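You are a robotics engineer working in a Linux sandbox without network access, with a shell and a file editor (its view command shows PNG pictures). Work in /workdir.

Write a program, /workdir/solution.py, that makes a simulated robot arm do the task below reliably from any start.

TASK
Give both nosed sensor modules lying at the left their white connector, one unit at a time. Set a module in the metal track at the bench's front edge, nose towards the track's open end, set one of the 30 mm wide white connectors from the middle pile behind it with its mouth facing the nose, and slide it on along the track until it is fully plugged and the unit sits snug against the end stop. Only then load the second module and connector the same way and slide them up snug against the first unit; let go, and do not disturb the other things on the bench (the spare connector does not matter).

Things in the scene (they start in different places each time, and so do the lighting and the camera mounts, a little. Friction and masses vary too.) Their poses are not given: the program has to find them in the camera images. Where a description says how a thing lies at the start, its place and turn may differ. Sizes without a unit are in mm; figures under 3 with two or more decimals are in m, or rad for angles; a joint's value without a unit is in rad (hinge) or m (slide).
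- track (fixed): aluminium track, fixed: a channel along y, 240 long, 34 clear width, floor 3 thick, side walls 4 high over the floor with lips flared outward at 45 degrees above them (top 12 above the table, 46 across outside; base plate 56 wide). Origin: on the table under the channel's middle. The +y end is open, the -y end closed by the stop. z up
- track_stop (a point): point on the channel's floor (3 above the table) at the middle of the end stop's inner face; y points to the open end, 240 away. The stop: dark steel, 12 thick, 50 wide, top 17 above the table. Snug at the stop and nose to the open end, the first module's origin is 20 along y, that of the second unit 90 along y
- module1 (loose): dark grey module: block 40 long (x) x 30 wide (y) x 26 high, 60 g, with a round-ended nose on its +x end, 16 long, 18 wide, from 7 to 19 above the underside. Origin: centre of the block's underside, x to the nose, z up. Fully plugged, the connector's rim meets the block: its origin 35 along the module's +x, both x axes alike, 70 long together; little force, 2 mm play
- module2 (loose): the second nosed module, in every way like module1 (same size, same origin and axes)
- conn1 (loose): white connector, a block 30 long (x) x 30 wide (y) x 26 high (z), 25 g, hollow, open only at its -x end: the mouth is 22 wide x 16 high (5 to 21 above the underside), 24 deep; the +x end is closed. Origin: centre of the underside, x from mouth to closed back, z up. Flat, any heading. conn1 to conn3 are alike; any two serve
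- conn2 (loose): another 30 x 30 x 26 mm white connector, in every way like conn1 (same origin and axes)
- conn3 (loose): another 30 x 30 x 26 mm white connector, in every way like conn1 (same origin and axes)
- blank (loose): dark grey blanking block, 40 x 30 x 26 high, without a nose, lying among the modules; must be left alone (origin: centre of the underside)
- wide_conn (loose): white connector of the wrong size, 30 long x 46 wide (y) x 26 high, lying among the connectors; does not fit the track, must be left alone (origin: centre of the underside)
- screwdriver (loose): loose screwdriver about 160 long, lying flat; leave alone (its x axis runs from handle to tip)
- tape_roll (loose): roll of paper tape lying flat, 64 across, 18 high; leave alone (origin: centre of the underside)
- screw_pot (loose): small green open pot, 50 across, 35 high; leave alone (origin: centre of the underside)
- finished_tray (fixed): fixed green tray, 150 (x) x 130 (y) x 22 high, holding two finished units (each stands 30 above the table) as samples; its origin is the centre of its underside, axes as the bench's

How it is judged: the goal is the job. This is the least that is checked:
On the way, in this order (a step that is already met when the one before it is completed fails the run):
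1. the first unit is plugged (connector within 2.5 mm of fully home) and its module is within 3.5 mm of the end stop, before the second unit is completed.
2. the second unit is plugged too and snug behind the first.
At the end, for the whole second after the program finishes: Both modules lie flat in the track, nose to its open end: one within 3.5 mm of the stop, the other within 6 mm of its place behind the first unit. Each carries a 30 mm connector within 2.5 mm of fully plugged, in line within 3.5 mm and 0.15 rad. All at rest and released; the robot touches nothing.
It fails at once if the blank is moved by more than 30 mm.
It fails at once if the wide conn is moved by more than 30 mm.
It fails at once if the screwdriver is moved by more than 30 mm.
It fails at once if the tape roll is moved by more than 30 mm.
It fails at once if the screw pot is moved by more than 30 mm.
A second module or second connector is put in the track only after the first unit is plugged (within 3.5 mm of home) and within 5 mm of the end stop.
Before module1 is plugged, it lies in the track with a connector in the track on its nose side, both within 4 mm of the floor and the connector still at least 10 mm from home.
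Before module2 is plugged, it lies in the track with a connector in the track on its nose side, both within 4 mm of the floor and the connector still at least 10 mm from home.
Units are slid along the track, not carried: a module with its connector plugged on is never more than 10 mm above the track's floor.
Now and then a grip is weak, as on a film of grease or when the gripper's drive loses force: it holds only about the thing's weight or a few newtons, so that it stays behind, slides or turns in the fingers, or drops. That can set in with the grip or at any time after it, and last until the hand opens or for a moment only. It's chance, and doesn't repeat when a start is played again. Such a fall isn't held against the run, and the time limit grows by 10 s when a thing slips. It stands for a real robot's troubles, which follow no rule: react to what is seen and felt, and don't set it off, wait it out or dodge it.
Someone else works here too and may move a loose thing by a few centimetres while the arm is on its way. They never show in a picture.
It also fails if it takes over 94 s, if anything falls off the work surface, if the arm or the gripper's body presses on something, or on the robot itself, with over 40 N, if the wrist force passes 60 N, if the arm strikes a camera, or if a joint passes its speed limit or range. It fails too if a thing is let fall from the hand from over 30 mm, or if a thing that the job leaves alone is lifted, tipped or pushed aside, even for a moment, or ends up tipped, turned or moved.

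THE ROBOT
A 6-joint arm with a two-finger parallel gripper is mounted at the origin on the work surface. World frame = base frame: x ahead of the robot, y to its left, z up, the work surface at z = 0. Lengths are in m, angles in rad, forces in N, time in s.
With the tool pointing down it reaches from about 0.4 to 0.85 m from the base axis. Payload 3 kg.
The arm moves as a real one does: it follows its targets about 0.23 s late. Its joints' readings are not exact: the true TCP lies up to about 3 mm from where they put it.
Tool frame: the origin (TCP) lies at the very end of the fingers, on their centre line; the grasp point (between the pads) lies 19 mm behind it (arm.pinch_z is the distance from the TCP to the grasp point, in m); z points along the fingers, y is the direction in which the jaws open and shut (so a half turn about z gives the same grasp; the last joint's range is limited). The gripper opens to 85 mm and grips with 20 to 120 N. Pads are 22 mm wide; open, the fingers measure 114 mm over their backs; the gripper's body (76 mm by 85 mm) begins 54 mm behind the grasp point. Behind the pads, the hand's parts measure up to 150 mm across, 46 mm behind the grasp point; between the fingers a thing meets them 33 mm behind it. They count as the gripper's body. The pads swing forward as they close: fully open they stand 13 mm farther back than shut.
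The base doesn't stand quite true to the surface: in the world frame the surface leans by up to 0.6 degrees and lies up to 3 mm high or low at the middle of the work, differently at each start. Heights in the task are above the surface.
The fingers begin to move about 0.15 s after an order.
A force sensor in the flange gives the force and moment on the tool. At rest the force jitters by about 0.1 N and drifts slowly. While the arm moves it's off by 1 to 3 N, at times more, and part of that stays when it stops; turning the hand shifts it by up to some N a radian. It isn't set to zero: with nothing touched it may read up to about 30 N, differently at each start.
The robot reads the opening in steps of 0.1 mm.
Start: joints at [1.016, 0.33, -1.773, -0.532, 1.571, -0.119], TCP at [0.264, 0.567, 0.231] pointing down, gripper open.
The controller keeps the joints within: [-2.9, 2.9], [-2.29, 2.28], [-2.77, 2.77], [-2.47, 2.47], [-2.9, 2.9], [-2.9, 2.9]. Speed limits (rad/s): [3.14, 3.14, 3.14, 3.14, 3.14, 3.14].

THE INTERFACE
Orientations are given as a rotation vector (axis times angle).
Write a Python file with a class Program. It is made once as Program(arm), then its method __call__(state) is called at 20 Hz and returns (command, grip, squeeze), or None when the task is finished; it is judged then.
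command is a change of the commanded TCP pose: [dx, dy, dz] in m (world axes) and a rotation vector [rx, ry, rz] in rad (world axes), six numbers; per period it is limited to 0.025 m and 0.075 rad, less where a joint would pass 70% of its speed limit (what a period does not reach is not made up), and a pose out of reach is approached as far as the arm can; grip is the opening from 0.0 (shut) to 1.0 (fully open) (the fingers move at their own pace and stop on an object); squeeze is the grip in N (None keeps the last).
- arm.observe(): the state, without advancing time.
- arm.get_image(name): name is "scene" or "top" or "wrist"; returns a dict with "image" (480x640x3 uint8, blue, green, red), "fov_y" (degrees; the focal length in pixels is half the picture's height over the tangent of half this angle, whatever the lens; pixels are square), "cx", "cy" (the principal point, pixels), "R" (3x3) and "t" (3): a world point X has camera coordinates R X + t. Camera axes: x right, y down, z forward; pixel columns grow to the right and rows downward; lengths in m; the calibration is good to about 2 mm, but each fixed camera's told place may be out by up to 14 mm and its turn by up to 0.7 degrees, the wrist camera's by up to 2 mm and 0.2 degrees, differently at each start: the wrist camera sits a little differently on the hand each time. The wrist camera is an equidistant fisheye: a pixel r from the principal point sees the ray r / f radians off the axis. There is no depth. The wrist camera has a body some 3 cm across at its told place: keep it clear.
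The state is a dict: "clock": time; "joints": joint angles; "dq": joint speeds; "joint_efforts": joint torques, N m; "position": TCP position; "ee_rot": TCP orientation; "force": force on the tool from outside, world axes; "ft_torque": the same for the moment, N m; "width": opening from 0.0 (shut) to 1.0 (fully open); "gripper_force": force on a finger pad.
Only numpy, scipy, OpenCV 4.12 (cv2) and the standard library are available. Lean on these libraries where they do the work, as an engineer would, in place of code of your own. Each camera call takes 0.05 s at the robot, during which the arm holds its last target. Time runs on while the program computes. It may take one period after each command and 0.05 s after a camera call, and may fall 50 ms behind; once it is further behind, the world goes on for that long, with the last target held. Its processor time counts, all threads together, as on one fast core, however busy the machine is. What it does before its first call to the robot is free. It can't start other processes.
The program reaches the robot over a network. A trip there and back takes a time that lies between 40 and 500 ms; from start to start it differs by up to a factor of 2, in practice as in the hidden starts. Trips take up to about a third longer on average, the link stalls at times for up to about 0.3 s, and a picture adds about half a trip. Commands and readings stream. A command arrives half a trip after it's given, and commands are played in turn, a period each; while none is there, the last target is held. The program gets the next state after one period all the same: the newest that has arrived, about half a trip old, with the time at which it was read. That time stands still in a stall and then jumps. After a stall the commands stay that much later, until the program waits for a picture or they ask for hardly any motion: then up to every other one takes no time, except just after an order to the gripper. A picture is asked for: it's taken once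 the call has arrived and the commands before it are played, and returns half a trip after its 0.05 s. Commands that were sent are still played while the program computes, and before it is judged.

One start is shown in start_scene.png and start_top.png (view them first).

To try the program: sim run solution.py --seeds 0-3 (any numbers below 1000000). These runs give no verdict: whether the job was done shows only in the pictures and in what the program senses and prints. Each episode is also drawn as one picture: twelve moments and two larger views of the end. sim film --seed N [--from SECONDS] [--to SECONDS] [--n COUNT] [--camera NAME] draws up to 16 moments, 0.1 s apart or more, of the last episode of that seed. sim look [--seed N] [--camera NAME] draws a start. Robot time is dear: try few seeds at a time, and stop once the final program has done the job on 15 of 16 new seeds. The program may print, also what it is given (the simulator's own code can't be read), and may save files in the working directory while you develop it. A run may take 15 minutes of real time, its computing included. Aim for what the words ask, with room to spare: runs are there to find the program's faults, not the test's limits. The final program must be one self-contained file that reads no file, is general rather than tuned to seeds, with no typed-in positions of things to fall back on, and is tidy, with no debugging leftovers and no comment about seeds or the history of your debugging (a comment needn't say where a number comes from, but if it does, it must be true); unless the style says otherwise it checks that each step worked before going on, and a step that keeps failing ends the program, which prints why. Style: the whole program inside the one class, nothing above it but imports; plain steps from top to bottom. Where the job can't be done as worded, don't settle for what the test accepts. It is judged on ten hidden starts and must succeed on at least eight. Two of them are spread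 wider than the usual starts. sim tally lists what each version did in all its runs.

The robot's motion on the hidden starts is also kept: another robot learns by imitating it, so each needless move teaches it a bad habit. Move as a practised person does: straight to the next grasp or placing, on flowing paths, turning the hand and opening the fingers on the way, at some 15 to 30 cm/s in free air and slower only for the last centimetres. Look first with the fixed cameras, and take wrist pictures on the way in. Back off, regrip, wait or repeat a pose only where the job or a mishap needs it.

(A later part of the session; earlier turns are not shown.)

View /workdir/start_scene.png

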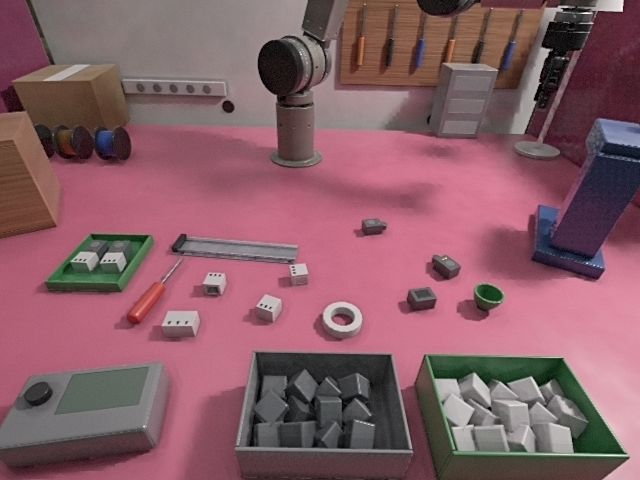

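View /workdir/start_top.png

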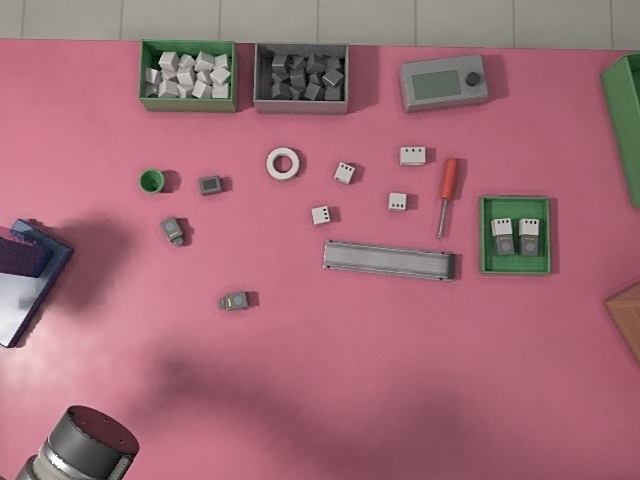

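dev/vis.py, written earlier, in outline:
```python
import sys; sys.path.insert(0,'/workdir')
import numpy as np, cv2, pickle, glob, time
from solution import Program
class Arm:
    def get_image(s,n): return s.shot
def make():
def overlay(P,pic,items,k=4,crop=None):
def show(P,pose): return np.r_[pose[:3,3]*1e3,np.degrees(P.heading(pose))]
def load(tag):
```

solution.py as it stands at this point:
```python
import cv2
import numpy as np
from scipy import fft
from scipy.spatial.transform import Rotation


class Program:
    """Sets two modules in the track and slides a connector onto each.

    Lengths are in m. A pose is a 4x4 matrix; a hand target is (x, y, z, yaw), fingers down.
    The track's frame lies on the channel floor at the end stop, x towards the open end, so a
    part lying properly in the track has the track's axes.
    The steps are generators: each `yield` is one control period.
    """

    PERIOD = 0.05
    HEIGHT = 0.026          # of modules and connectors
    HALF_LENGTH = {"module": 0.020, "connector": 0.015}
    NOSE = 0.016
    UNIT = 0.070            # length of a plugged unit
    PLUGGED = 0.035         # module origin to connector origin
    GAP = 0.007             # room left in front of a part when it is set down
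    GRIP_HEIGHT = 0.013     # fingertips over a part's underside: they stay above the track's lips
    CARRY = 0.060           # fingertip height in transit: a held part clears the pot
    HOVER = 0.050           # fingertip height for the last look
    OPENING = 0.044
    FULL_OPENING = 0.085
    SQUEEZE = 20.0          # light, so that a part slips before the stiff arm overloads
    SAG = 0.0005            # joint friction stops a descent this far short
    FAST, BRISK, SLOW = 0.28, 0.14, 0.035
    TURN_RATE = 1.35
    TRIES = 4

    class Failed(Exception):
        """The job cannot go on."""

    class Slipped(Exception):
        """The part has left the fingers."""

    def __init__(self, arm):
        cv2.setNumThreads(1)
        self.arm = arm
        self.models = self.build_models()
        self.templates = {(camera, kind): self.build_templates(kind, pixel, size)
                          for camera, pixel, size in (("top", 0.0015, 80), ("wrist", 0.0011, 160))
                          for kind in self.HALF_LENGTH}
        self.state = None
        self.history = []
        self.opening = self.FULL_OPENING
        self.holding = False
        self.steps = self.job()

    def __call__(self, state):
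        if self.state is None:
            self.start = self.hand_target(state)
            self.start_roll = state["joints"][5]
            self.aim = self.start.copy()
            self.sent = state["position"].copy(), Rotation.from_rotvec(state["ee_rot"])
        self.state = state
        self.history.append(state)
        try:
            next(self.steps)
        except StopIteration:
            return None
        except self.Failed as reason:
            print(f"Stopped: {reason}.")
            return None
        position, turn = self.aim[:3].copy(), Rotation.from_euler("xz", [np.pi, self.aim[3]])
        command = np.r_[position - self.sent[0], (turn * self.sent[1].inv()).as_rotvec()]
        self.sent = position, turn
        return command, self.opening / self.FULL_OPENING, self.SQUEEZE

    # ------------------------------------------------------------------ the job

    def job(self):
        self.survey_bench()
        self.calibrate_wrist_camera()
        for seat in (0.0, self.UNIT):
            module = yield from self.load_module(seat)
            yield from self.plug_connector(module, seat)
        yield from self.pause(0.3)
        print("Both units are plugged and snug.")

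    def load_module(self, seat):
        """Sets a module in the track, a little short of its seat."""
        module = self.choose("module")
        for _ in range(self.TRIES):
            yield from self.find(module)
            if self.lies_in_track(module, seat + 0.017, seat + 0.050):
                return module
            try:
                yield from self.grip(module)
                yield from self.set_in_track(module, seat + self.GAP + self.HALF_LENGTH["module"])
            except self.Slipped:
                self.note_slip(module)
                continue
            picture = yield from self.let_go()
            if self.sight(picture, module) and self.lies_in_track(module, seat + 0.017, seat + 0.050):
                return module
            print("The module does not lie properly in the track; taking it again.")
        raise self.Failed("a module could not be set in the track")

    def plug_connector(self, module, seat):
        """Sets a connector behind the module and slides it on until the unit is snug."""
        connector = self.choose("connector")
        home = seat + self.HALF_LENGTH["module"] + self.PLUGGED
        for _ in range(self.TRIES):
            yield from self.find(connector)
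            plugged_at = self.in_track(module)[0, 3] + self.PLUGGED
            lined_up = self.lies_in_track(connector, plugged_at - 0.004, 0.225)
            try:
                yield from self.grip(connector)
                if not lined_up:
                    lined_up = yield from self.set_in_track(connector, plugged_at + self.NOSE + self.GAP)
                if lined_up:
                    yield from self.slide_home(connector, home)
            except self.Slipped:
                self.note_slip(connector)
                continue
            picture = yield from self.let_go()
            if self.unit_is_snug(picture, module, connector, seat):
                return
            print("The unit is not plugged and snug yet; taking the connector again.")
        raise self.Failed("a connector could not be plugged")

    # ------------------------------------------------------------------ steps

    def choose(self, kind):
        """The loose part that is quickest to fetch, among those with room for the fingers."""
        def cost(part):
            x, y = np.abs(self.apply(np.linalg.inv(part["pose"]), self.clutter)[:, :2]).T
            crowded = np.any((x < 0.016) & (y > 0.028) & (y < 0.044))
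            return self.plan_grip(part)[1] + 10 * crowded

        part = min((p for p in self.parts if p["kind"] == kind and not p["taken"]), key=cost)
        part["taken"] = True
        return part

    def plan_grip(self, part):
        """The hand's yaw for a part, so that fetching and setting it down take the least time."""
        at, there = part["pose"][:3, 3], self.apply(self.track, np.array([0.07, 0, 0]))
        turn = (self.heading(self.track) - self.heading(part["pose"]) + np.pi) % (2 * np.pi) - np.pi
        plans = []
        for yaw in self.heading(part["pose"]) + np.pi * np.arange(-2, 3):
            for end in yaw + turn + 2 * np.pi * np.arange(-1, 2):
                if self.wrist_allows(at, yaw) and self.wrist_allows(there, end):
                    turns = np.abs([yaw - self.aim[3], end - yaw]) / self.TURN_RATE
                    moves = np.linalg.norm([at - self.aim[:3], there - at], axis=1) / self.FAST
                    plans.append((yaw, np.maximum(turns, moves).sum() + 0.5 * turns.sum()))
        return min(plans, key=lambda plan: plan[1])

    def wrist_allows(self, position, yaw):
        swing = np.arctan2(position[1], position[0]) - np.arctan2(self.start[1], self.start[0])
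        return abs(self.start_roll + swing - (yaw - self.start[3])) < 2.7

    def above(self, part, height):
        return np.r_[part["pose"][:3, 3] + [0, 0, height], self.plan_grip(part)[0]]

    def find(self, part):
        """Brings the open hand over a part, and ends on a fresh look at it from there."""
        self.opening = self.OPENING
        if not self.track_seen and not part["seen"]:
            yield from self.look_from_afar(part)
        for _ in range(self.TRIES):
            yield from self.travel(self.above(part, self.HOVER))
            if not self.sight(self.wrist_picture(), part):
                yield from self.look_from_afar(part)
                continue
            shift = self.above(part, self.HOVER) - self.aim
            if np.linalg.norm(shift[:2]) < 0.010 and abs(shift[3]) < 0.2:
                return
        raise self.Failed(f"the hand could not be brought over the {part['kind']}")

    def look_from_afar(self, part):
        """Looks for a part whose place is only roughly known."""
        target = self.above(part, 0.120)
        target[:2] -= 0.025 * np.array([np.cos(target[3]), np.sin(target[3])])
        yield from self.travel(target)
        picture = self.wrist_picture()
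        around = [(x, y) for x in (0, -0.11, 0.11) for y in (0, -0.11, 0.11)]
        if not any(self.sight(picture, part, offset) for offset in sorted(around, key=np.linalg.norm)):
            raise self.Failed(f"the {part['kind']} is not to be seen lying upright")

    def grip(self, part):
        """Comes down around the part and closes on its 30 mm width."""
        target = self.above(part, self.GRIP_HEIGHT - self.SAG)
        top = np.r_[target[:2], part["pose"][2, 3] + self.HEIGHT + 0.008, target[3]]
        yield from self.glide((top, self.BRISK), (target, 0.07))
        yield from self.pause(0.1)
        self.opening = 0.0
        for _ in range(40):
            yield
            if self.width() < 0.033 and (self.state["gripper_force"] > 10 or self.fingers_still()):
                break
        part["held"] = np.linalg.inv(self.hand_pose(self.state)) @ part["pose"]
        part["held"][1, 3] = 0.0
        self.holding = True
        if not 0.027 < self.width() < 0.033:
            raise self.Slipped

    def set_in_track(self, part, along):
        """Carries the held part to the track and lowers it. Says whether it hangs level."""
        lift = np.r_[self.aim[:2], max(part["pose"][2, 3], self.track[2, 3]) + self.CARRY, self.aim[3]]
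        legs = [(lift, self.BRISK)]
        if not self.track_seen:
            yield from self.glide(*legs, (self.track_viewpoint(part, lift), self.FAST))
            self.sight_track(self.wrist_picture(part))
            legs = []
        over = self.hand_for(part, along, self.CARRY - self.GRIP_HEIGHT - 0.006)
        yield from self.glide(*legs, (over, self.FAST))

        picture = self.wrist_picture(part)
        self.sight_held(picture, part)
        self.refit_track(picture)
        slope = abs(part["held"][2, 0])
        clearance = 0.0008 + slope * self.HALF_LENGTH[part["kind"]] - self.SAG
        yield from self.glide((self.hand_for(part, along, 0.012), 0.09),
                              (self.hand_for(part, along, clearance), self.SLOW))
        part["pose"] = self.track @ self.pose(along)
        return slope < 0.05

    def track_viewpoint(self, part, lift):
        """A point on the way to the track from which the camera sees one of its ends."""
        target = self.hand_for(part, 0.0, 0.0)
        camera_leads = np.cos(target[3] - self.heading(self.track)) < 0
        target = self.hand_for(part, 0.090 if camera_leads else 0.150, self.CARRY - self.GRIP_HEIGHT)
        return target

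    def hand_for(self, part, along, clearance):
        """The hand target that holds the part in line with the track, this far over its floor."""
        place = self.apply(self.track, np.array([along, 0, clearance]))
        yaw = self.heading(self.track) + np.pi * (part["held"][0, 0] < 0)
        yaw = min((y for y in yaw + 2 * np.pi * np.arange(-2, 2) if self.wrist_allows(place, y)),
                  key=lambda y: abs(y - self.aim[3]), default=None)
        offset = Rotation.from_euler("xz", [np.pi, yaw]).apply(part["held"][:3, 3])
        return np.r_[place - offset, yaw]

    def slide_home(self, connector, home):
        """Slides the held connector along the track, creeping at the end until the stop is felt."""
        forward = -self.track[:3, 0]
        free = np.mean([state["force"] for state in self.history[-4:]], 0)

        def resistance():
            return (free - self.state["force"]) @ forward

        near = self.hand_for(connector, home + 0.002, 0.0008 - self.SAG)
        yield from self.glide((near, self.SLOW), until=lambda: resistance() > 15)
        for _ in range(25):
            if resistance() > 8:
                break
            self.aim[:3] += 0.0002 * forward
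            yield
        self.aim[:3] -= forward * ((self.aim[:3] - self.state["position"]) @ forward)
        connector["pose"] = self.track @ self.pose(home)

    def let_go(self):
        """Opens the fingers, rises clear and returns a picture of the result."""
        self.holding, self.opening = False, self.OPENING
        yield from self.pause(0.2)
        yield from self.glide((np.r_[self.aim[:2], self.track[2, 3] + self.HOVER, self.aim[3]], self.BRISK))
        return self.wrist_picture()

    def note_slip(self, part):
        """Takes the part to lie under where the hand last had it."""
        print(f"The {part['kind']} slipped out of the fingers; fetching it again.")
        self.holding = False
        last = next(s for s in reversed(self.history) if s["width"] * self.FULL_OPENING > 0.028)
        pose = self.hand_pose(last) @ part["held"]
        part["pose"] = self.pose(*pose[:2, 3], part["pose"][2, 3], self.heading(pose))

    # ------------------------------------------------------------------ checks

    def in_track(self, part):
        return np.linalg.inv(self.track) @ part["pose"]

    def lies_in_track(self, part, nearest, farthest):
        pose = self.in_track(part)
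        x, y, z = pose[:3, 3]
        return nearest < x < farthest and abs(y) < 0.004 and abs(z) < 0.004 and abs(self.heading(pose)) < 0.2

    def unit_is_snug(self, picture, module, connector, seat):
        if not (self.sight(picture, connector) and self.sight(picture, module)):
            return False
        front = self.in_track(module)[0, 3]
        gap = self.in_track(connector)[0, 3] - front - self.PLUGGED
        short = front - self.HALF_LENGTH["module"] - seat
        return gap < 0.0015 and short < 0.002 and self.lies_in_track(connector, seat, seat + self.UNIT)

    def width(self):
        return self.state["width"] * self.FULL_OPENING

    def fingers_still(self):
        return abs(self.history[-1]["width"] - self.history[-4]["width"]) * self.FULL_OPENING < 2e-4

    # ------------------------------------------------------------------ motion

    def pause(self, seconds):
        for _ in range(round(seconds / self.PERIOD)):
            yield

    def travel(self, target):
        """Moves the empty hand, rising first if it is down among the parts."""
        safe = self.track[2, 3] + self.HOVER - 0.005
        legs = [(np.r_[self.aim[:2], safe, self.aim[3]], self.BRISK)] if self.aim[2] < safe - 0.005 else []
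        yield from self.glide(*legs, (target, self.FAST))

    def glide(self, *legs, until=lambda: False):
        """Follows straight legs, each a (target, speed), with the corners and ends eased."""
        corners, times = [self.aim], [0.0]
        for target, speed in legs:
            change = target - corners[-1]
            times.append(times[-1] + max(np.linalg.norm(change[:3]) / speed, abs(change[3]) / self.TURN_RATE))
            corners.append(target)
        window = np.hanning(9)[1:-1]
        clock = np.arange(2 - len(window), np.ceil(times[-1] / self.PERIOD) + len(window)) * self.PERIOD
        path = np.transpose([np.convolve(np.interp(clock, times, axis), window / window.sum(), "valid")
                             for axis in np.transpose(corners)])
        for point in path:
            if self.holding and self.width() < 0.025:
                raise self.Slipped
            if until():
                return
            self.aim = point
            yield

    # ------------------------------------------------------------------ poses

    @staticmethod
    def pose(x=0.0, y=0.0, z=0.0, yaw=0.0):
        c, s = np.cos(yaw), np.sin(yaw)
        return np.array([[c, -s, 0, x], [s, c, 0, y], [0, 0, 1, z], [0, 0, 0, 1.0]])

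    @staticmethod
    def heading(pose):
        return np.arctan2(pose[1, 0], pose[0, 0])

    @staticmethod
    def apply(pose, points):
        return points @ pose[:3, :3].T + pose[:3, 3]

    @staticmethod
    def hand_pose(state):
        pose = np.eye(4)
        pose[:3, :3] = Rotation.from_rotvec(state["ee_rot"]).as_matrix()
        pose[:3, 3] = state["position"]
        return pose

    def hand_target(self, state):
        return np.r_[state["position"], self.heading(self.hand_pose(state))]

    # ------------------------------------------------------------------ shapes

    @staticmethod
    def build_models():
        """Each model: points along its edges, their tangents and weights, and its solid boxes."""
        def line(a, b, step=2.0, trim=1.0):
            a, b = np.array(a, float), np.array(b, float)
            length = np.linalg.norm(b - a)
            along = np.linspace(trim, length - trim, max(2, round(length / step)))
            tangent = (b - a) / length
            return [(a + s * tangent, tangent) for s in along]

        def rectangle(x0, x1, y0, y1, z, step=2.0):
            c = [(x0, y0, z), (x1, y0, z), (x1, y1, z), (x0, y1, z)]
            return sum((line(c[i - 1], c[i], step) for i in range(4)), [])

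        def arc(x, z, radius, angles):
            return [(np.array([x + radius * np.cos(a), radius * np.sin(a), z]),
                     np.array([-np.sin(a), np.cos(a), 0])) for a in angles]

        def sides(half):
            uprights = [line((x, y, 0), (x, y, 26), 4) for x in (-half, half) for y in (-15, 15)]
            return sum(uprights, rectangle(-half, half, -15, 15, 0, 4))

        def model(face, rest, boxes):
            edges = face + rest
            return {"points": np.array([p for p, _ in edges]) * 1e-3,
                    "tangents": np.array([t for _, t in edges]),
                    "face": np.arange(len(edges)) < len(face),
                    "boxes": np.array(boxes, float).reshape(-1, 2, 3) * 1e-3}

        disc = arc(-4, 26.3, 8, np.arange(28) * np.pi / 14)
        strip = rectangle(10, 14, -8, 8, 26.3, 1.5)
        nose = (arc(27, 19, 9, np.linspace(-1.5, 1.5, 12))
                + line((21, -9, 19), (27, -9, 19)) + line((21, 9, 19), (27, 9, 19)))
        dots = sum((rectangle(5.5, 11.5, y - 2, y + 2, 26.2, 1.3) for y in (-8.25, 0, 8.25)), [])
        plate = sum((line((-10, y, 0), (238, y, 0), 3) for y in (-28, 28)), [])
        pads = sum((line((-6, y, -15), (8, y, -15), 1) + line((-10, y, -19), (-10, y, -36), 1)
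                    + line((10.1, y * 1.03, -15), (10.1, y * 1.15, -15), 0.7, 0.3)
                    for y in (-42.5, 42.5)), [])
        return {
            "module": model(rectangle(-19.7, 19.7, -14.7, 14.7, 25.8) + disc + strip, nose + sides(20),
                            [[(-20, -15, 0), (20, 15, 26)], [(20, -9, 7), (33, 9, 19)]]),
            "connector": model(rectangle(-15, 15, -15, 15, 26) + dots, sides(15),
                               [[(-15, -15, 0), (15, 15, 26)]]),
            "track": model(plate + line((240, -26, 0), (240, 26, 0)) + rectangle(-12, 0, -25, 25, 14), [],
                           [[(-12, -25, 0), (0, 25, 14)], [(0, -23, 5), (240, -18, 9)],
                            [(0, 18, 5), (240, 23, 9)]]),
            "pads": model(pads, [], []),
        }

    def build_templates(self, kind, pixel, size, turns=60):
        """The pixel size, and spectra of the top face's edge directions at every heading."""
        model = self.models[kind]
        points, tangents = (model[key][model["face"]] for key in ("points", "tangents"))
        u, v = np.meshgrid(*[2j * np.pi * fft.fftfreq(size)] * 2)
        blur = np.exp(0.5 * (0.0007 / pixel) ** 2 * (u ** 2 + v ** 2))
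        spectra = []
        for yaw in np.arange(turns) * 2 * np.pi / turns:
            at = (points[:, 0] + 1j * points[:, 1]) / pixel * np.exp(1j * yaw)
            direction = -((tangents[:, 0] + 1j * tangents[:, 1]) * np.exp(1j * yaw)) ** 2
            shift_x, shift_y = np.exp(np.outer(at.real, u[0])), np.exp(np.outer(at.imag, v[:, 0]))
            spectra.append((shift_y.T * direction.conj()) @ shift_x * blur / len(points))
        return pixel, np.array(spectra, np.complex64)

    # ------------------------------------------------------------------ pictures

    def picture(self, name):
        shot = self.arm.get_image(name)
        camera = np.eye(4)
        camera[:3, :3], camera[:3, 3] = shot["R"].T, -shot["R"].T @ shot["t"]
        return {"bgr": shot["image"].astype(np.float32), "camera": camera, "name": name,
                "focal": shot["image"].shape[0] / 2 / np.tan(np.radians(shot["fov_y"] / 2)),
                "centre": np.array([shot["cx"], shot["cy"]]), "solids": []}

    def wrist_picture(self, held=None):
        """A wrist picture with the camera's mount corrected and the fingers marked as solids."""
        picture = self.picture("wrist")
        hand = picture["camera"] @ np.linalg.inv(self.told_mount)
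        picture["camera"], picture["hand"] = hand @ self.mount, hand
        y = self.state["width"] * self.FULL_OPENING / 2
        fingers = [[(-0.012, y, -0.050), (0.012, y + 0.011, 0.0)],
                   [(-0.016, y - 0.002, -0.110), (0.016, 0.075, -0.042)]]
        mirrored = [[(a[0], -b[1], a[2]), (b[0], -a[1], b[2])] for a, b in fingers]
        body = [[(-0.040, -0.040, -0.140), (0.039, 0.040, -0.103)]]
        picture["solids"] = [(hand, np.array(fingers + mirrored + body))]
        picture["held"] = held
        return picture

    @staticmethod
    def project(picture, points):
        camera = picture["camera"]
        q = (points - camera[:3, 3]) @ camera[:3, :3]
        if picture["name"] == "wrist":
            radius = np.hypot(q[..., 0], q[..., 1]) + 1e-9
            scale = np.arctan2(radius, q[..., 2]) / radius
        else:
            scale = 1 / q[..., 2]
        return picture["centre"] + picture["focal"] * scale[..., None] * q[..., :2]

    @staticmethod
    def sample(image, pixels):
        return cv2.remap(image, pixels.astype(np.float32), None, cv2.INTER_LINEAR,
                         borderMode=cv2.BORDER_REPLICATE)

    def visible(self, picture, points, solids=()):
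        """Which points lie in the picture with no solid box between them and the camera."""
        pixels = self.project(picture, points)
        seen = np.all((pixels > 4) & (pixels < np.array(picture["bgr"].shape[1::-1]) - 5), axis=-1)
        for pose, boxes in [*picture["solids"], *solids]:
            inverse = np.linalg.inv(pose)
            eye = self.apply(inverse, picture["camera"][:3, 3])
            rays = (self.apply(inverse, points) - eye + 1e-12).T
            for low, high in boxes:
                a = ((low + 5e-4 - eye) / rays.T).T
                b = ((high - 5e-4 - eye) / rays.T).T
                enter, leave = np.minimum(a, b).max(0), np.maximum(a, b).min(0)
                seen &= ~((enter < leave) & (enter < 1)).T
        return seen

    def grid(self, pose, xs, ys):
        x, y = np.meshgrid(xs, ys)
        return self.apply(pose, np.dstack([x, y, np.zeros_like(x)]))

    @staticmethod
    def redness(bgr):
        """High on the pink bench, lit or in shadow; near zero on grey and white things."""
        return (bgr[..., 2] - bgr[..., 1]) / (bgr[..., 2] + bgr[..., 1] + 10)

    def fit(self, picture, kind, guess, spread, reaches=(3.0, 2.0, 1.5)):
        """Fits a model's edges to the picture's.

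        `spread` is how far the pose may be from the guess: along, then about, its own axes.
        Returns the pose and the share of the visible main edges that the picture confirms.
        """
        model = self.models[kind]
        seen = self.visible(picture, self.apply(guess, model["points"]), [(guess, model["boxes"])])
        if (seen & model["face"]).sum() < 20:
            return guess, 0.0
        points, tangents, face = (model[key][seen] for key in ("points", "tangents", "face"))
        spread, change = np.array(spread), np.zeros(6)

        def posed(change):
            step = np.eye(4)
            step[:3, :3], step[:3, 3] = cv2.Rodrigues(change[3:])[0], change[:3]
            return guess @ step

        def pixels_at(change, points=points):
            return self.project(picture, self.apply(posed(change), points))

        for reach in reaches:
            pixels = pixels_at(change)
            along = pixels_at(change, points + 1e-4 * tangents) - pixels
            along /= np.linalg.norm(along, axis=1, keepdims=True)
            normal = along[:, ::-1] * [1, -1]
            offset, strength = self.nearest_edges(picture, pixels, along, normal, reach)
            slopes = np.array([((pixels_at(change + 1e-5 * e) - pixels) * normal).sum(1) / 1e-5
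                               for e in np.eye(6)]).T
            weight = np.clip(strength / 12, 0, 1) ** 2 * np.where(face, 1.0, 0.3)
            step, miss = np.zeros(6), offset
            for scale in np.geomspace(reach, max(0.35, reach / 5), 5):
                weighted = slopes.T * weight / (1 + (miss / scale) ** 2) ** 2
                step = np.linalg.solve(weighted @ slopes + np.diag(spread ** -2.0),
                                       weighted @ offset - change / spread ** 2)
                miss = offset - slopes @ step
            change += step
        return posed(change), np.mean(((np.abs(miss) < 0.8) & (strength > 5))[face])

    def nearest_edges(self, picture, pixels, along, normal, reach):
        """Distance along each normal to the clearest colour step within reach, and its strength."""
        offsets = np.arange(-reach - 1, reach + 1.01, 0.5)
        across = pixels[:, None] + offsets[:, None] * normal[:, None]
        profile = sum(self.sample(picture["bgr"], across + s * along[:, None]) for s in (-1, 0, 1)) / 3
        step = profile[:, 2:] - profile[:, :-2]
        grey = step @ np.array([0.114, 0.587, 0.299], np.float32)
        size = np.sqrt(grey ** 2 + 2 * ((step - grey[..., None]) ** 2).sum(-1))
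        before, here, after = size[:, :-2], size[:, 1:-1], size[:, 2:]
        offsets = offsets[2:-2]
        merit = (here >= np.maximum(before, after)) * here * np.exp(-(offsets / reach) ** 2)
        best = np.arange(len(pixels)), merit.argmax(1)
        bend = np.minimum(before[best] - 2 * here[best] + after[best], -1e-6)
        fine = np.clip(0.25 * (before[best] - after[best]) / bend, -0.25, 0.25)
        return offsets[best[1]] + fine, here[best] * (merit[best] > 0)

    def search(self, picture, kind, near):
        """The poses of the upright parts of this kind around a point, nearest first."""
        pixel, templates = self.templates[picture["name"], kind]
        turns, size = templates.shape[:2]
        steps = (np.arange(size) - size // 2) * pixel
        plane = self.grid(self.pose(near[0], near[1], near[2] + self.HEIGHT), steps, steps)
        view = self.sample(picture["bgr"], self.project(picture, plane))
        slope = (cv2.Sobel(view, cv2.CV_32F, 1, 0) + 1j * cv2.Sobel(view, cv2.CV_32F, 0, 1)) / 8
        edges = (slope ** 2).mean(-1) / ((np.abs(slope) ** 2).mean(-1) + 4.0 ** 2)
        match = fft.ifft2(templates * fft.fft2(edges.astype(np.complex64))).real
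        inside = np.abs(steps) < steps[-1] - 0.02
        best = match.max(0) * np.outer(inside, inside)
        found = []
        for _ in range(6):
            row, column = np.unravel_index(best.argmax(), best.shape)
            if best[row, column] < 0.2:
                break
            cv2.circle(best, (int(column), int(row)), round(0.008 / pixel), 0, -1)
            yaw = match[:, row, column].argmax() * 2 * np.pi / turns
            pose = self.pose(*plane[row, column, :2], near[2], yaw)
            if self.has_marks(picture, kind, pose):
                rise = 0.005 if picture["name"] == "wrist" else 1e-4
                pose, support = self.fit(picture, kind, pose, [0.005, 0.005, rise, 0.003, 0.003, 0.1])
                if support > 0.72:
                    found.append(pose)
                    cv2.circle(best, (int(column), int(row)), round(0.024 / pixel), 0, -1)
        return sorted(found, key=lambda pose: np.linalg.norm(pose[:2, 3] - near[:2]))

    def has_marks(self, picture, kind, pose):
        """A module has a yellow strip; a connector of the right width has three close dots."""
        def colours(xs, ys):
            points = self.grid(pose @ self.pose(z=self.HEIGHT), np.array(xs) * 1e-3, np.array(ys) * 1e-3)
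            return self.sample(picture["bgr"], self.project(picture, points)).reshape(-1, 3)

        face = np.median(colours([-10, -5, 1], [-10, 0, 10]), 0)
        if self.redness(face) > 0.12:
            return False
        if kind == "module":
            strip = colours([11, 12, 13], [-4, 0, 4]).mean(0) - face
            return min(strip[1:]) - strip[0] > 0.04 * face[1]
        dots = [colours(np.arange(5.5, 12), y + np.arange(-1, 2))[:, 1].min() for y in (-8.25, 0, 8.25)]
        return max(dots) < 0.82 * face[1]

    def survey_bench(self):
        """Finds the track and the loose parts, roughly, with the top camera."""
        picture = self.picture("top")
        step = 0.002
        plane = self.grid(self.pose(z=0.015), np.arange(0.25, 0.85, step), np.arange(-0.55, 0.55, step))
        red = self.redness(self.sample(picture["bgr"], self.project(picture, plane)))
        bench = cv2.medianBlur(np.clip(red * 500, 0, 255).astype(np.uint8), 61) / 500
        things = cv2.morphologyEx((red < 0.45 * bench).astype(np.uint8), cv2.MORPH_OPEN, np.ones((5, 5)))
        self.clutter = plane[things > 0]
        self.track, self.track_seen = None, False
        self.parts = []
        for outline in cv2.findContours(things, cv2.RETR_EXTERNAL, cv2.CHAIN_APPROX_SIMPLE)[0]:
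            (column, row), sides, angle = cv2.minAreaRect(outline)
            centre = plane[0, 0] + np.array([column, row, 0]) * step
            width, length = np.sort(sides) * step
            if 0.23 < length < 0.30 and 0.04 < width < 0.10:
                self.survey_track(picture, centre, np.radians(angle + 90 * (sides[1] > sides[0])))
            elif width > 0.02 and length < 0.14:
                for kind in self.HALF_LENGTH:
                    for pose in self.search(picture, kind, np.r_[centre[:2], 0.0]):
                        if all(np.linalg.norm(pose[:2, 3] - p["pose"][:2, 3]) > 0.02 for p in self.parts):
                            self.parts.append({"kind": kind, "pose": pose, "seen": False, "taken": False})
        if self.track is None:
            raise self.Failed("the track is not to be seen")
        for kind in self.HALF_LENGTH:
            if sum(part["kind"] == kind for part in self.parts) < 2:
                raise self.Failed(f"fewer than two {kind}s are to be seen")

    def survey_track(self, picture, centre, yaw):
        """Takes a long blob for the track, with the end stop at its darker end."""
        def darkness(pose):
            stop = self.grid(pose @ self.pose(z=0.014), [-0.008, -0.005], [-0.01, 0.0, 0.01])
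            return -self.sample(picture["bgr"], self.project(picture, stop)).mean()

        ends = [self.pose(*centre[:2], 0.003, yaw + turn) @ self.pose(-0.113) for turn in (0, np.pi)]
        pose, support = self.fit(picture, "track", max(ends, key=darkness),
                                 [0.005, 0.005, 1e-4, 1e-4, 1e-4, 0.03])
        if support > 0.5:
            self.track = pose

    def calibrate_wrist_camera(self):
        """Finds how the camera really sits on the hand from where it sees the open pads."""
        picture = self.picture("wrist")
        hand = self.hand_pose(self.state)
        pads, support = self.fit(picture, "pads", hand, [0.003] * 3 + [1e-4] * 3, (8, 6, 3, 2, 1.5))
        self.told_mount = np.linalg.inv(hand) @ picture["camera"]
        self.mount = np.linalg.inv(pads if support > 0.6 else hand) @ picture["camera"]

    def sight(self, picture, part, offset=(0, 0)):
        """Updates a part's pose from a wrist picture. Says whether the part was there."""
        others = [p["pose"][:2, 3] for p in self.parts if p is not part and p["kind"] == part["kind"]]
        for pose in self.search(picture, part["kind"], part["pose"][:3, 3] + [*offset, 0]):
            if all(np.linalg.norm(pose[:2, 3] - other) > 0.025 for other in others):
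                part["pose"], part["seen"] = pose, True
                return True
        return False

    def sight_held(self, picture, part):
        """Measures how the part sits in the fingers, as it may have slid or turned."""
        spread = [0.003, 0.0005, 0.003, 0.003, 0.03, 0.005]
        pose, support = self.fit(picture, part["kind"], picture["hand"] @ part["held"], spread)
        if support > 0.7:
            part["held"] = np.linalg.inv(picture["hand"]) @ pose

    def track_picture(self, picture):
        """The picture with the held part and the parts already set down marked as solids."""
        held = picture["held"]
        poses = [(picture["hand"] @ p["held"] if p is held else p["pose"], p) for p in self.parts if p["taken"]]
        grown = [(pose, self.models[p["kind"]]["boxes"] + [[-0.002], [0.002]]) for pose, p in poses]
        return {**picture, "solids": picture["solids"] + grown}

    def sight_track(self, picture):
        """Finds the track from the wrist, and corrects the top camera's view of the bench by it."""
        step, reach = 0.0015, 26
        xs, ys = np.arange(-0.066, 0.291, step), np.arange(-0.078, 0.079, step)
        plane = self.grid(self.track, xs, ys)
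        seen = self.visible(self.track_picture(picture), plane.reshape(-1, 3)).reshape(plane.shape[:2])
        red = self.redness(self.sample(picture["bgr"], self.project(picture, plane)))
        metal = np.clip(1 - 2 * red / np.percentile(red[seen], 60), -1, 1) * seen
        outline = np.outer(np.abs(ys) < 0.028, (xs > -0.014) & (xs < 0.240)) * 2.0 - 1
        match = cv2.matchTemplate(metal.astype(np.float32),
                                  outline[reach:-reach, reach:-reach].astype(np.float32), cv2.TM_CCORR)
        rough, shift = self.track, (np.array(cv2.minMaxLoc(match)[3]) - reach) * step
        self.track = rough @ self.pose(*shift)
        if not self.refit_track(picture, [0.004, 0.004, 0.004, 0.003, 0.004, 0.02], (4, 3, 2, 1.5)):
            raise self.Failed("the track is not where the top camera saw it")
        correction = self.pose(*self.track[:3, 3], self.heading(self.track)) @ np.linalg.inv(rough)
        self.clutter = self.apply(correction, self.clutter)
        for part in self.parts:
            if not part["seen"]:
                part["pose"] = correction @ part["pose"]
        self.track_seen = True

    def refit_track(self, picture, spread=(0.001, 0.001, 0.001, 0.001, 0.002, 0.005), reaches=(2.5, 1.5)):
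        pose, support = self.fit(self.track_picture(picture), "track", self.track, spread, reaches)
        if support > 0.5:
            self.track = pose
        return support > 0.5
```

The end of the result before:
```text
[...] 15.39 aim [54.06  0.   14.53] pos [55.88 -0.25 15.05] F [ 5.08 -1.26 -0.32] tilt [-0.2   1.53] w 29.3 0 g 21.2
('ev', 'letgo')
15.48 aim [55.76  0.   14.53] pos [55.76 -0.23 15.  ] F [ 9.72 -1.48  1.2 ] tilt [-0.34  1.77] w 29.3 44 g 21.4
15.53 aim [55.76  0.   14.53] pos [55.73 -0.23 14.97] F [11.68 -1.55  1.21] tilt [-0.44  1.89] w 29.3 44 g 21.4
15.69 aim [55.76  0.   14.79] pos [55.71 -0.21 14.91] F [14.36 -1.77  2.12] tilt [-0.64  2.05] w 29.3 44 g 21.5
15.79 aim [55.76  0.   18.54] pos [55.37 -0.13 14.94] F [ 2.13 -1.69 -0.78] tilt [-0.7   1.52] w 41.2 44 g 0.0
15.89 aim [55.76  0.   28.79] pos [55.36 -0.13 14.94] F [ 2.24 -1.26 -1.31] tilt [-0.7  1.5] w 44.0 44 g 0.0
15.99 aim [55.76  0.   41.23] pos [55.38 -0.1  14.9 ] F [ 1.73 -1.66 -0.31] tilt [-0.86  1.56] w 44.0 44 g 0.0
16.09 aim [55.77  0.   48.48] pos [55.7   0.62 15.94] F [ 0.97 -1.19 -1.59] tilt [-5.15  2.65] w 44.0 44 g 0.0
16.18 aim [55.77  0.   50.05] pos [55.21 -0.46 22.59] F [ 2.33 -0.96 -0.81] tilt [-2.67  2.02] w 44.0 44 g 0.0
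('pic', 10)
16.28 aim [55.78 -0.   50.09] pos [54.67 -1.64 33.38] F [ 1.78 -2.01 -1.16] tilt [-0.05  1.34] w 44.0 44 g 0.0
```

```bash
cd /workdir; cat > dev/kin.py <<'E'
from vis import *
from scipy.optimize import least_squares
from scipy.spatial.transform import Rotation as Ro
def fk(q,L):
    h,a,b,c,d,e=L
    t2=q[...,1]; t3=t2-q[...,2]; t4=t3+q[...,3]
    s5,c5=np.sin(q[...,4]),np.cos(q[...,4])
    r=a*np.sin(t2)+b*np.sin(t3)+c*np.sin(t4)+e*s5*np.cos(t4); z=h+a*np.cos(t2)+b*np.cos(t3)+c*np.cos(t4)-e*s5*np.sin(t4); y=d+e*c5*SG
    return np.stack([r*np.cos(q[...,0])-y*np.sin(q[...,0]),r*np.sin(q[...,0])+y*np.cos(q[...,0]),z],-1)
SG=1
R=load(sys.argv[1]); S=[r for r in R if r[0]=='st']
q=np.array([r[1]['joints'] for r in S]); p=np.array([r[1]['position'] for r in S]); t=np.array([r[1]['clock'] for r in S]); aim=np.array([r[2] for r in S])
for SG in (-1,1):
    o=least_squares(lambda L:(fk(q,L)-p).ravel(),[.3,.4,.4,.1,.07,.3]); print(o.x*1e3,o.fun.std()*1e3)
    if o.fun.std()<5e-5: break
L=o.x
def ik(a):
    h,A,B,c,d,e=L; r=np.sqrt(a[0]**2+a[1]**2-d*d); q1=np.arctan2(a[1],a[0])-np.arctan2(d,r); r-=c; z=a[2]+e-h
    q3=-np.arccos((r*r+z*z-A*A-B*B)/(2*A*B)); q2=np.arctan2(r,z)-np.arctan2(B*np.sin(-q3),A+B*np.cos(q3))
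    return [q1,q2,q3,np.pi/2-q2+q3,np.pi/2,q1-a[3]]
qc=np.array([ik(a) for a in aim]); np.set_printoptions(precision=1)
pickle.dump((t,q,qc,L),open('data/kin.pkl','wb'))
for i in range(len(t)):
    if float(sys.argv[2])<t[i]<float(sys.argv[3]):
        if 'i0' not in dir(): i0=i; q0=qc[np.searchsorted(t,float(sys.argv[3]))]
        if i%2: print('%.2f'%t[i],(qc[i]-q0)[:5]*1e3,(q[i]-q0)[:5]*1e3,S[i][1]['joint_efforts'][:5])
E
python3 dev/kin.py 09654315 12.5 15.3
```

```text
[275.52 361.9  314.84 232.02  74.19 226.9 ] 7.971324082647627e-14
12.57 [  61.5 -164.5  -31.7  132.8    0. ] [  85.7 -162.5   -2.2  162.7    1.3] [-14.7 -60.6  -3.9 -13.3  -0.4]
12.68 [  61.5 -145.8  -31.9  113.9    0. ] [  76.  -166.   -15.6  152.5    1.3] [-15.6 -60.5  -4.8 -13.5  -0.4]
12.79 [  61.4 -112.1  -31.7   80.4    0. ] [  69.7 -167.1  -23.3  144.8    1.3] [-15.4 -50.1  -4.7 -13.9  -0.4]
12.89 [ 61.4 -76.3 -30.4  45.8   0. ] [  66.  -166.2  -27.   134.1    1.3] [-15.8   5.3  -5.7 -14.   -0.5]
12.98 [ 61.3 -48.8 -28.8  20.    0. ] [  63.9 -151.1  -28.7  115.9    1.3] [-15.6   3.4  -5.6 -14.5  -0.5]
13.08 [ 61.3 -30.9 -27.6   3.3   0. ] [  62.5 -122.4  -29.4   88.7    1.3] [-15.4   0.5  -5.9 -14.4  -0.5]
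13.18 [ 61.3 -16.6 -26.4  -9.8   0. ] [ 61.8 -91.1 -29.4  59.8   1.3] [-15.4  -2.4  -4.3 -14.   -0.5]
13.28 [ 61.3  -6.5 -25.5 -19.    0. ] [ 61.4 -64.1 -29.4  35.    1.3] [-15.4  -4.   -0.7 -13.8  -0.5]
13.38 [ 61.3  -3.1 -25.2 -22.1   0. ] [ 61.2 -43.  -29.4  15.5   1.3] [-15.4  -4.6   4.6 -13.7  -0.6]
13.49 [ 61.2  -2.8 -25.1 -22.3   0. ] [ 61.2 -25.6 -29.4  -0.4   1.3] [-15.4  -5.7  11.5 -13.5  -0.6]
13.59 [ 59.3  -2.8 -24.5 -21.7   0. ] [ 61.2 -15.2 -29.4 -10.    1.3] [-15.4  -6.3  18.1 -13.2  -0.6]
13.69 [ 54.3  -2.6 -22.7 -20.1   0. ] [ 61.2  -9.8 -29.1 -15.6   1.3] [-16.2  -5.7  21.6 -12.5  -0.6]
13.79 [ 47.6  -2.3 -20.2 -17.9   0. ] [ 60.9  -7.2 -27.4 -16.9   1.3] [-16.4  -6.3  22.3 -13.4  -0.7]
13.88 [ 40.7  -2.  -17.5 -15.6   0. ] [ 58.4  -6.1 -25.6 -17.3   1.3] [-16.1  -6.2  22.2 -13.1  -0.7]
13.99 [ 33.9  -1.7 -14.9 -13.2   0. ] [ 53.6  -5.4 -23.1 -17.3   1.3] [-16.1  -6.1  22.2 -10.7  -0.7]
14.09 [ 27.2  -1.4 -12.1 -10.7   0. ] [ 47.9  -5.  -20.5 -17.3   1.3] [-16.   -6.2  22.3  -6.6  -0.7]
14.19 [20.4 -1.  -9.2 -8.2  0. ] [ 41.6  -4.7 -17.8 -17.3   1.3] [-16.   -6.4  22.4  -0.7  -0.8]
14.29 [13.8 -0.7 -6.3 -5.6  0. ] [ 35.   -4.4 -15.  -15.9   1.3] [-15.9  -6.1  22.2   2.4  -0.8]
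14.38 [ 8.4 -0.4 -3.9 -3.5  0. ] [ 28.8  -4.  -12.5 -11.3   1.3] [-15.9  -6.5  22.6   1.9  -0.8]
14.48 [ 6.  -0.3 -2.8 -2.5  0. ] [22.2 -3.7 -9.5 -7.7  1.3] [-15.8  -6.4  22.4   2.1  -0.8]
14.59 [ 5.7 -0.2 -2.6 -2.4  0. ] [15.5 -3.4 -6.6 -4.3  1.3] [-15.5  -6.5  22.4   2.   -0.9]
14.68 [ 4.9 -0.2 -2.3 -2.1  0. ] [11.1 -3.1 -4.7 -2.1  1.3] [-15.4  -6.5  22.4   1.9  -0.9]
14.78 [ 4.2 -0.2 -1.9 -1.8  0. ] [ 8.3 -3.  -3.4 -0.7  1.3] [-15.4  -6.5  22.4   2.   -0.9]
14.88 [ 3.4 -0.2 -1.6 -1.4  0. ] [ 6.6 -2.9 -2.6  0.2  1.3] [-15.5  -6.6  22.5   2.   -0.9]
14.99 [ 2.6 -0.1 -1.2 -1.1  0. ] [ 5.3 -2.8 -2.   1.   1.3] [-15.5  -6.6  22.5   1.9  -0.9]
15.08 [ 1.9 -0.1 -0.9 -0.8  0. ] [ 4.5 -2.8 -1.6  1.4  1.3] [-15.6  -6.6  22.5   1.9  -1. ]
15.18 [ 1.1 -0.1 -0.5 -0.5  0. ] [ 3.6 -2.7 -1.3  1.8  1.3] [-15.6  -6.6  22.5   2.   -1. ]
15.28 [ 0.4 -0.  -0.2 -0.2  0. ] [ 2.9 -2.7 -0.9  2.1  1.3] [-15.6  -6.6  22.5   2.   -1. ]
```

```bash
cd /workdir; python3 - <<'E'
s=open('solution.py').read()
s=s.replace("def search(self, picture, kind, near):","def search(self, picture, kind, near, rise):")
s=s.replace("""                rise = 0.005 if picture["name"] == "wrist" else 1e-4\n""","")
s=s.replace("np.r_[centre[:2], 0.0])","np.r_[centre[:2], 0.0], 1e-5)")
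s=s.replace("def sight(self, picture, part, offset=(0, 0)):","def sight(self, picture, part, offset=(0, 0), rise=0.005):")
s=s.replace("""+ [*offset, 0]):""","""+ [*offset, 0], rise):""")
s=s.replace("""        if not (self.sight(picture, connector) and self.sight(picture, module)):""","""        module["pose"] = self.track @ self.pose(seat + self.HALF_LENGTH["module"])
        if not all(self.sight(picture, part, (0, 0), 1e-5) for part in (connector, module)):""")
s=s.replace("0.0008","0.0004").replace("plugged_at + self.NOSE + self.GAP","plugged_at + self.NOSE + 0.013")
s=s.replace("support > 0.72","support > 0.6").replace("if support > 0.7:","if support > 0.6:").replace("0.04 * face[1]","0.07 * face[1]")
s=s.replace("arc(-4, 26.3","arc(-4.5, 26.3").replace("rectangle(5.5, 11.5","rectangle(5.6, 11.6")
open('solution.py','w').write(s)
E
python3 dev/mk.py; sim run dev/run.py --seeds 2-5
```

```text
seed 2: ran (51.09 s, 0.27 s of it while the program computed)
  peaks (forces smoothed over 0.04 s; joint_speed as a share of its limit): {'wrist_N': 14.73, 'joint_speed': 0.49}; upsets: ['module1 was moved 19 mm at 5.1 s']
  printed:
    TAG 03279211
    0.00 pads [-1.26  0.06  0.44] 0.89
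    1.77 #3 module True [415.07 427.71   1.5   96.72] moved 13.8 trk [581.79 114.63  -1.5   16.31]
    2.52 #4 module True [414.56 428.59   1.13  96.45] moved 1.0 trk [582.58 115.28  -1.87  16.05]
    6.25 #5 track [ 419.11 -170.37    0.69   80.5 ] 0.90
    7.32 #6 held [-0.09  0.   13.16] -> [ 0.2   0.06 12.31] slope 0.008 sup 0.90 trail
    7.32 #6 track [ 418.9  -170.33    0.34   80.61] 0.94
    9.30 #7 module True [ 422.8  -142.84    1.28   80.37] moved 1.0 trk [27.76  0.64  0.96 -0.24]
    10.78 #8 connector True [ 697.73 -161.75    0.84    5.21] moved 2.1 trk [  53.96 -273.69    0.55  -75.4 ]
    13.86 #9 held [-0.35  0.   13.39] -> [-1.29  0.14 15.93] slope -0.006 sup 0.70 trail
    13.86 #9 track [ 418.48 -170.37    1.69   80.72] 0.84
    18.28 #10 connector True [ 427.42 -115.3     1.7    80.32] moved 0.8 trk [55.79  0.07 -0.   -0.4 ]
    18.28 #10 module True [ 422.12 -149.9     1.69   80.28] moved 0.8 trk [20.79 -0.29 -0.   -0.44]
    20.37 #11 module True [602.75 249.51   0.87  53.86] moved 19.4 trk [ 444.11 -114.12   -0.86  -26.86]
    21.06 #12 module True [602.83 248.93   1.27  54.07] moved 0.6 trk [ 443.55 -114.29   -0.46  -26.64]
    24.43 #13 held [-0.34  0.   13.47] -> [ 0.01  0.03 13.35] slope -0.001 sup 0.85 trail
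    24.43 #13 track [ 418.81 -170.28    2.18   80.65] 0.81
    26.37 #14 module True [433.98 -74.41   1.21  80.23] moved 0.6 trk [97.07  0.61 -1.03 -0.41]
    28.24 #15 connector True [691.67  10.39  -0.2  170.57] moved 1.0 trk [ 222.61 -239.87   -2.49   89.92]
    31.58 #16 held [-0.33  0.   13.47] -> [-0.72  0.26 14.29] slope 0.006 sup 0.81 lead
    31.58 #16 track [ 417.99 -170.95    2.14   80.54] 0.84
    36.01 #17 connector True [438.48 -47.06   2.15  80.12] moved 0.6 trk [125.57   0.14  -0.    -0.43]
    36.01 #17 module False [432.78 -82.17   2.14  80.54] moved 0.0 trk [90. -0. -0. -0.]
    The unit is not plugged and snug yet; taking the connector again.
    36.59 #18 connector True [438.43 -46.84   1.44  80.21] moved 0.2 trk [125.78   0.23  -0.7   -0.33]
    40.57 #19 connector True [438.28 -45.88   2.15  79.85] moved 1.8 trk [126.7    0.53  -0.    -0.69]
    40.57 #19 module False [432.78 -82.17   2.14  80.54] moved 0.0 trk [90. -0. -0. -0.]
    The unit is not plugged and snug yet; taking the connector again.
    41.16 #20 connector True [438.27 -45.81   1.74  79.9 ] moved 0.1 trk [126.76   0.56  -0.41  -0.65]
    44.99 #21 connector True [438.61 -47.91   2.15  80.16] moved 0.3 trk [124.76  -0.13   0.    -0.39]
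    44.99 #21 module False [432.78 -82.17   2.14  80.54] moved 0.0 trk [90. -0. -0. -0.]
    The unit is not plugged and snug yet; taking the connector again.
    45.66 #22 connector True [438.77 -47.85   1.89  80.33] moved 0.2 trk [124.84  -0.28  -0.26  -0.21]
    49.57 #23 connector True [438.62 -45.82   2.15  79.73] moved 1.8 trk [126.81   0.21  -0.    -0.82]
    49.57 #23 module True [432.15 -82.41   2.14  80.27] moved 0.7 trk [89.66  0.58  0.   -0.27]
    The unit is not plugged and snug yet; taking the connector again.
    Stopped: a connector could not be plugged.
seed 3: stopped at 32.94 s: the force at the wrist passed 60 N (32.94 s, 0.33 s of it while the program computed)
  peaks (forces smoothed over 0.04 s; joint_speed as a share of its limit): {'wrist_N': 60.82, 'joint_speed': 0.51}; upsets: ['module1 was moved 25 mm at 1.6 s']
  printed:
    TAG 37493507
    0.00 pads [ 0.35 -0.13 -0.49] 0.99
    2.31 #3 module True [496.81 296.93  -1.38  68.29] moved 30.8 trk [548.72 -98.16  -4.38 -23.63]
    3.17 #4 module True [496.66 296.34  -4.65  68.45] moved 0.6 trk [548.14 -97.99  -7.65 -23.46]
    6.79 #5 track [ 415.45 -246.4    -2.75   92.  ] 0.91
    7.72 #6 held [-0.52  0.   13.54] -> [ 0.19  0.17 11.39] slope 0.012 sup 0.84 trail
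    7.72 #6 track [ 414.83 -246.42   -2.96   91.93] 1.00
    9.73 #7 module True [ 413.68 -218.14   -0.48   91.58] moved 1.3 trk [28.3   0.2   2.52 -0.36]
    11.02 #8 connector True [567.41 -67.4   -1.7   64.85] moved 1.0 trk [ 173.77 -158.53    1.47  -27.09]
    13.72 #9 held [-0.3   0.   13.49] -> [-0.83  0.17 14.94] slope -0.011 sup 0.87 trail
    13.72 #9 track [ 414.89 -245.92   -2.59   91.92] 0.95
    17.42 #10 connector True [ 413.57 -189.85   -2.64   91.59] moved 1.2 trk [56.09 -0.56  0.   -0.33]
    17.42 #10 module True [ 414.2  -224.84   -2.6    90.94] moved 1.1 trk [21.09 -0.02  0.   -0.98]
    19.78 #11 module True [604.77 221.98  -3.54 149.83] moved 3.6 trk [ 461.28 -205.47   -0.54   57.91]
    23.38 #12 held [-0.44  0.   13.44] -> [-0.12  0.05 11.39] slope 0.011 sup 0.73 trail
    23.38 #12 track [ 415.09 -246.01   -2.64   91.93] 0.98
    25.38 #13 module True [ 411.23 -148.12   -1.42   92.89] moved 1.1 trk [97.96  0.56  1.32  0.95]
    27.12 #14 connector True [702.41 -80.65  -0.18  -2.04] moved 1.8 trk [ 155.58 -292.74    2.61  -93.97]
    30.40 #15 held [-0.21  0.   13.47] -> [ 0.27  0.06 13.83] slope -0.013 sup 0.80 trail
    30.40 #15 track [ 415.28 -246.55   -2.58   91.95] 0.96
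seed 4: stopped at 48.44 s: the force at the wrist passed 60 N (48.44 s, 0.46 s of it while the program computed)
  peaks (forces smoothed over 0.04 s; joint_speed as a share of its limit): {'wrist_N': 61.15, 'joint_speed': 0.54}
  printed:
    TAG 96769547
    0.00 pads [ 0.61 -0.14  1.95] 0.92
    2.09 #3 module True [403.94 270.16   2.19  72.1 ] moved 8.5 trk [430.95  90.03  -0.81  -7.74]
    2.86 #4 module True [403.69 270.23   1.96  71.46] moved 0.3 trk [430.98  90.29  -1.03  -8.38]
    5.94 #5 track [ 426.95 -175.85    4.06   80.28] 0.96
    7.09 #6 held [-0.42  0.   13.46] -> [-0.13 -0.01 12.36] slope 0.017 sup 0.85 trail
    7.09 #6 track [ 426.64 -175.8     4.26   80.48] 1.00
    9.08 #7 module True [ 432.05 -148.43    7.81   80.75] moved 1.2 trk [27.89 -0.81  3.54  0.27]
    10.31 #8 connector True [ 564.59  -37.15    3.15 -157.08] moved 1.0 trk [ 159.56 -113.12   -1.14  122.44]
    13.97 #9 held [-0.52  0.   13.43] -> [-0.69  0.06 13.51] slope -0.005 sup 0.94 lead
    13.97 #9 track [ 426.5  -176.34    5.02   80.42] 0.84
    18.23 #10 connector True [ 436.   -121.37    5.02   80.12] moved 0.8 trk [55.78 -0.23 -0.   -0.3 ]
    18.23 #10 module False [ 429.83 -156.62    5.02   80.42] moved 0.0 trk [20.  0.  0. -0.]
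    The unit is not plugged and snug yet; taking the connector again.
    18.81 #11 connector True [ 436.26 -122.53    8.07   80.04] moved 1.2 trk [54.68 -0.67  3.05 -0.38]
    22.74 #12 connector True [ 437.88 -121.41    5.02   80.39] moved 2.3 trk [56.05 -2.08 -0.   -0.04]
    22.74 #12 module False [ 429.83 -156.62    5.02   80.42] moved 0.0 trk [20.  0.  0. -0.]
    The unit is not plugged and snug yet; taking the connector again.
    23.37 #13 connector True [ 437.85 -122.08    6.95   80.43] moved 0.7 trk [55.4  -2.17  1.92  0.01]
    27.24 #14 connector True [ 437.91 -121.69    5.02   80.29] moved 2.3 trk [55.78 -2.16 -0.   -0.13]
    27.24 #14 module True [ 431.33 -156.03    5.02   78.49] moved 1.6 trk [20.83 -1.39 -0.   -1.94]
    29.66 #15 module False [432.08 407.18   1.06 143.46] moved 0.0 trk [576.32  91.58  -4.    63.04]
    30.48 #16 module True [431.9  409.6    2.14 144.21] moved 2.4 trk [578.67  92.16  -2.92  63.79]
    31.26 #17 module True [432.06 409.55   2.49 144.17] moved 0.2 trk [578.64  91.99  -2.58  63.74]
    35.12 #18 held [ 0.31  0.   12.75] -> [ 0.22  0.09 12.83] slope 0.019 sup 0.79 lead
    35.12 #18 track [ 426.72 -177.22    5.18   80.51] 0.99
    37.27 #19 module True [442.61 -80.06   3.33  79.88] moved 1.5 trk [98.45  0.35 -1.84 -0.63]
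    39.00 #20 connector True [560.96 112.05   3.88 -25.61] moved 1.4 trk [ 307.44  -84.72   -1.28 -106.13]
    42.49 #21 held [-0.28  0.   13.44] -> [-0.43  0.01 14.64] slope -0.004 sup 0.79 trail
    42.49 #21 track [ 427.31 -176.71    4.85   80.5 ] 0.84
    45.91 #22 connector True [450.92 -49.54   4.81  80.97] moved 4.9 trk [129.32  -2.31   0.     0.47]
    45.91 #22 module True [443.57 -84.     4.82  79.58] moved 4.2 trk [94.12 -0.75  0.   -0.93]
    The unit is not plugged and snug yet; taking the connector again.
    46.51 #23 connector True [450.77 -48.04   7.64  80.65] moved 1.5 trk [130.77  -1.91   2.84   0.15]
seed 5: ran (23.93 s, 0.3 s of it while the program computed)
  peaks (forces smoothed over 0.04 s; joint_speed as a share of its limit): {'wrist_N': 26.6, 'joint_speed': 0.34}
  printed:
    TAG 14889237
    0.00 pads [1.67 0.28 0.76] 0.93
    2.20 #3 module True [412.9  241.35  -1.7  108.54] moved 2.7 trk [332.67  44.21  -4.7   24.07]
    3.02 #4 module True [413.27 241.51  -1.99 108.69] moved 0.4 trk [332.86  43.86  -4.99  24.21]
    5.68 #5 track [424.82 -97.03   7.43  84.9 ] 0.96
    6.63 #6 held [-0.15  0.   13.32] -> [ 0.43  0.13 11.58] slope 0.005 sup 0.73 trail
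    6.63 #6 track [424.83 -97.03   7.59  84.86] 0.91
    8.57 #7 module True [430.23 -68.09   2.63  87.36] moved 3.6 trk [29.3  -2.79 -4.99  2.49]
    The module does not lie properly in the track; taking it again.
    9.14 #8 module True [430.31 -69.07   0.53  87.98] moved 1.0 trk [28.33 -2.96 -7.08  3.11]
    11.32 #9 held [-0.65  0.   13.58] -> [-1.07  0.15 14.37] slope 0.008 sup 0.82 trail
    11.32 #9 track [424.82 -97.03   6.77  84.74] 0.87
    13.32 #10 module True [431.14 -68.36   1.98  84.33] moved 4.2 trk [29.12 -3.66 -4.81 -0.4 ]
    The module does not lie properly in the track; taking it again.
    13.87 #11 module True [431.21 -68.71   1.33  84.62] moved 0.4 trk [28.79 -3.76 -5.46 -0.12]
    15.95 #12 held [-0.22  0.   13.42] -> [-0.73  0.11 14.86] slope 0.005 sup 0.77 trail
    15.95 #12 track [425.   -97.04   6.84  84.8 ] 0.84
    17.93 #13 module True [430.09 -68.8    1.81  85.11] moved 3.0 trk [28.59 -2.51 -5.06  0.31]
    The module does not lie properly in the track; taking it again.
    18.46 #14 module True [430.16 -69.35   0.77  85.37] moved 0.6 trk [28.04 -2.63 -6.1   0.58]
    20.55 #15 held [ 0.59  0.   13.48] -> [ 0.29  0.15 14.25] slope 0.006 sup 0.76 trail
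    20.55 #15 track [424.92 -97.04   6.89  84.82] 0.88
    22.48 #16 module True [430.8  -69.05   1.84  85.1 ] moved 3.6 trk [28.4  -3.33 -5.07  0.28]
    The module does not lie properly in the track; taking it again.
    Stopped: a module could not be set in the track.
seed 2 drawn, picture: /workdir/pics/film_9_2.png
seed 3 drawn, picture: /workdir/pics/film_9_3.png
seed 4 drawn, picture: /workdir/pics/film_9_4.png
seed 5 drawn, picture: /workdir/pics/film_9_5.png
4 run
```

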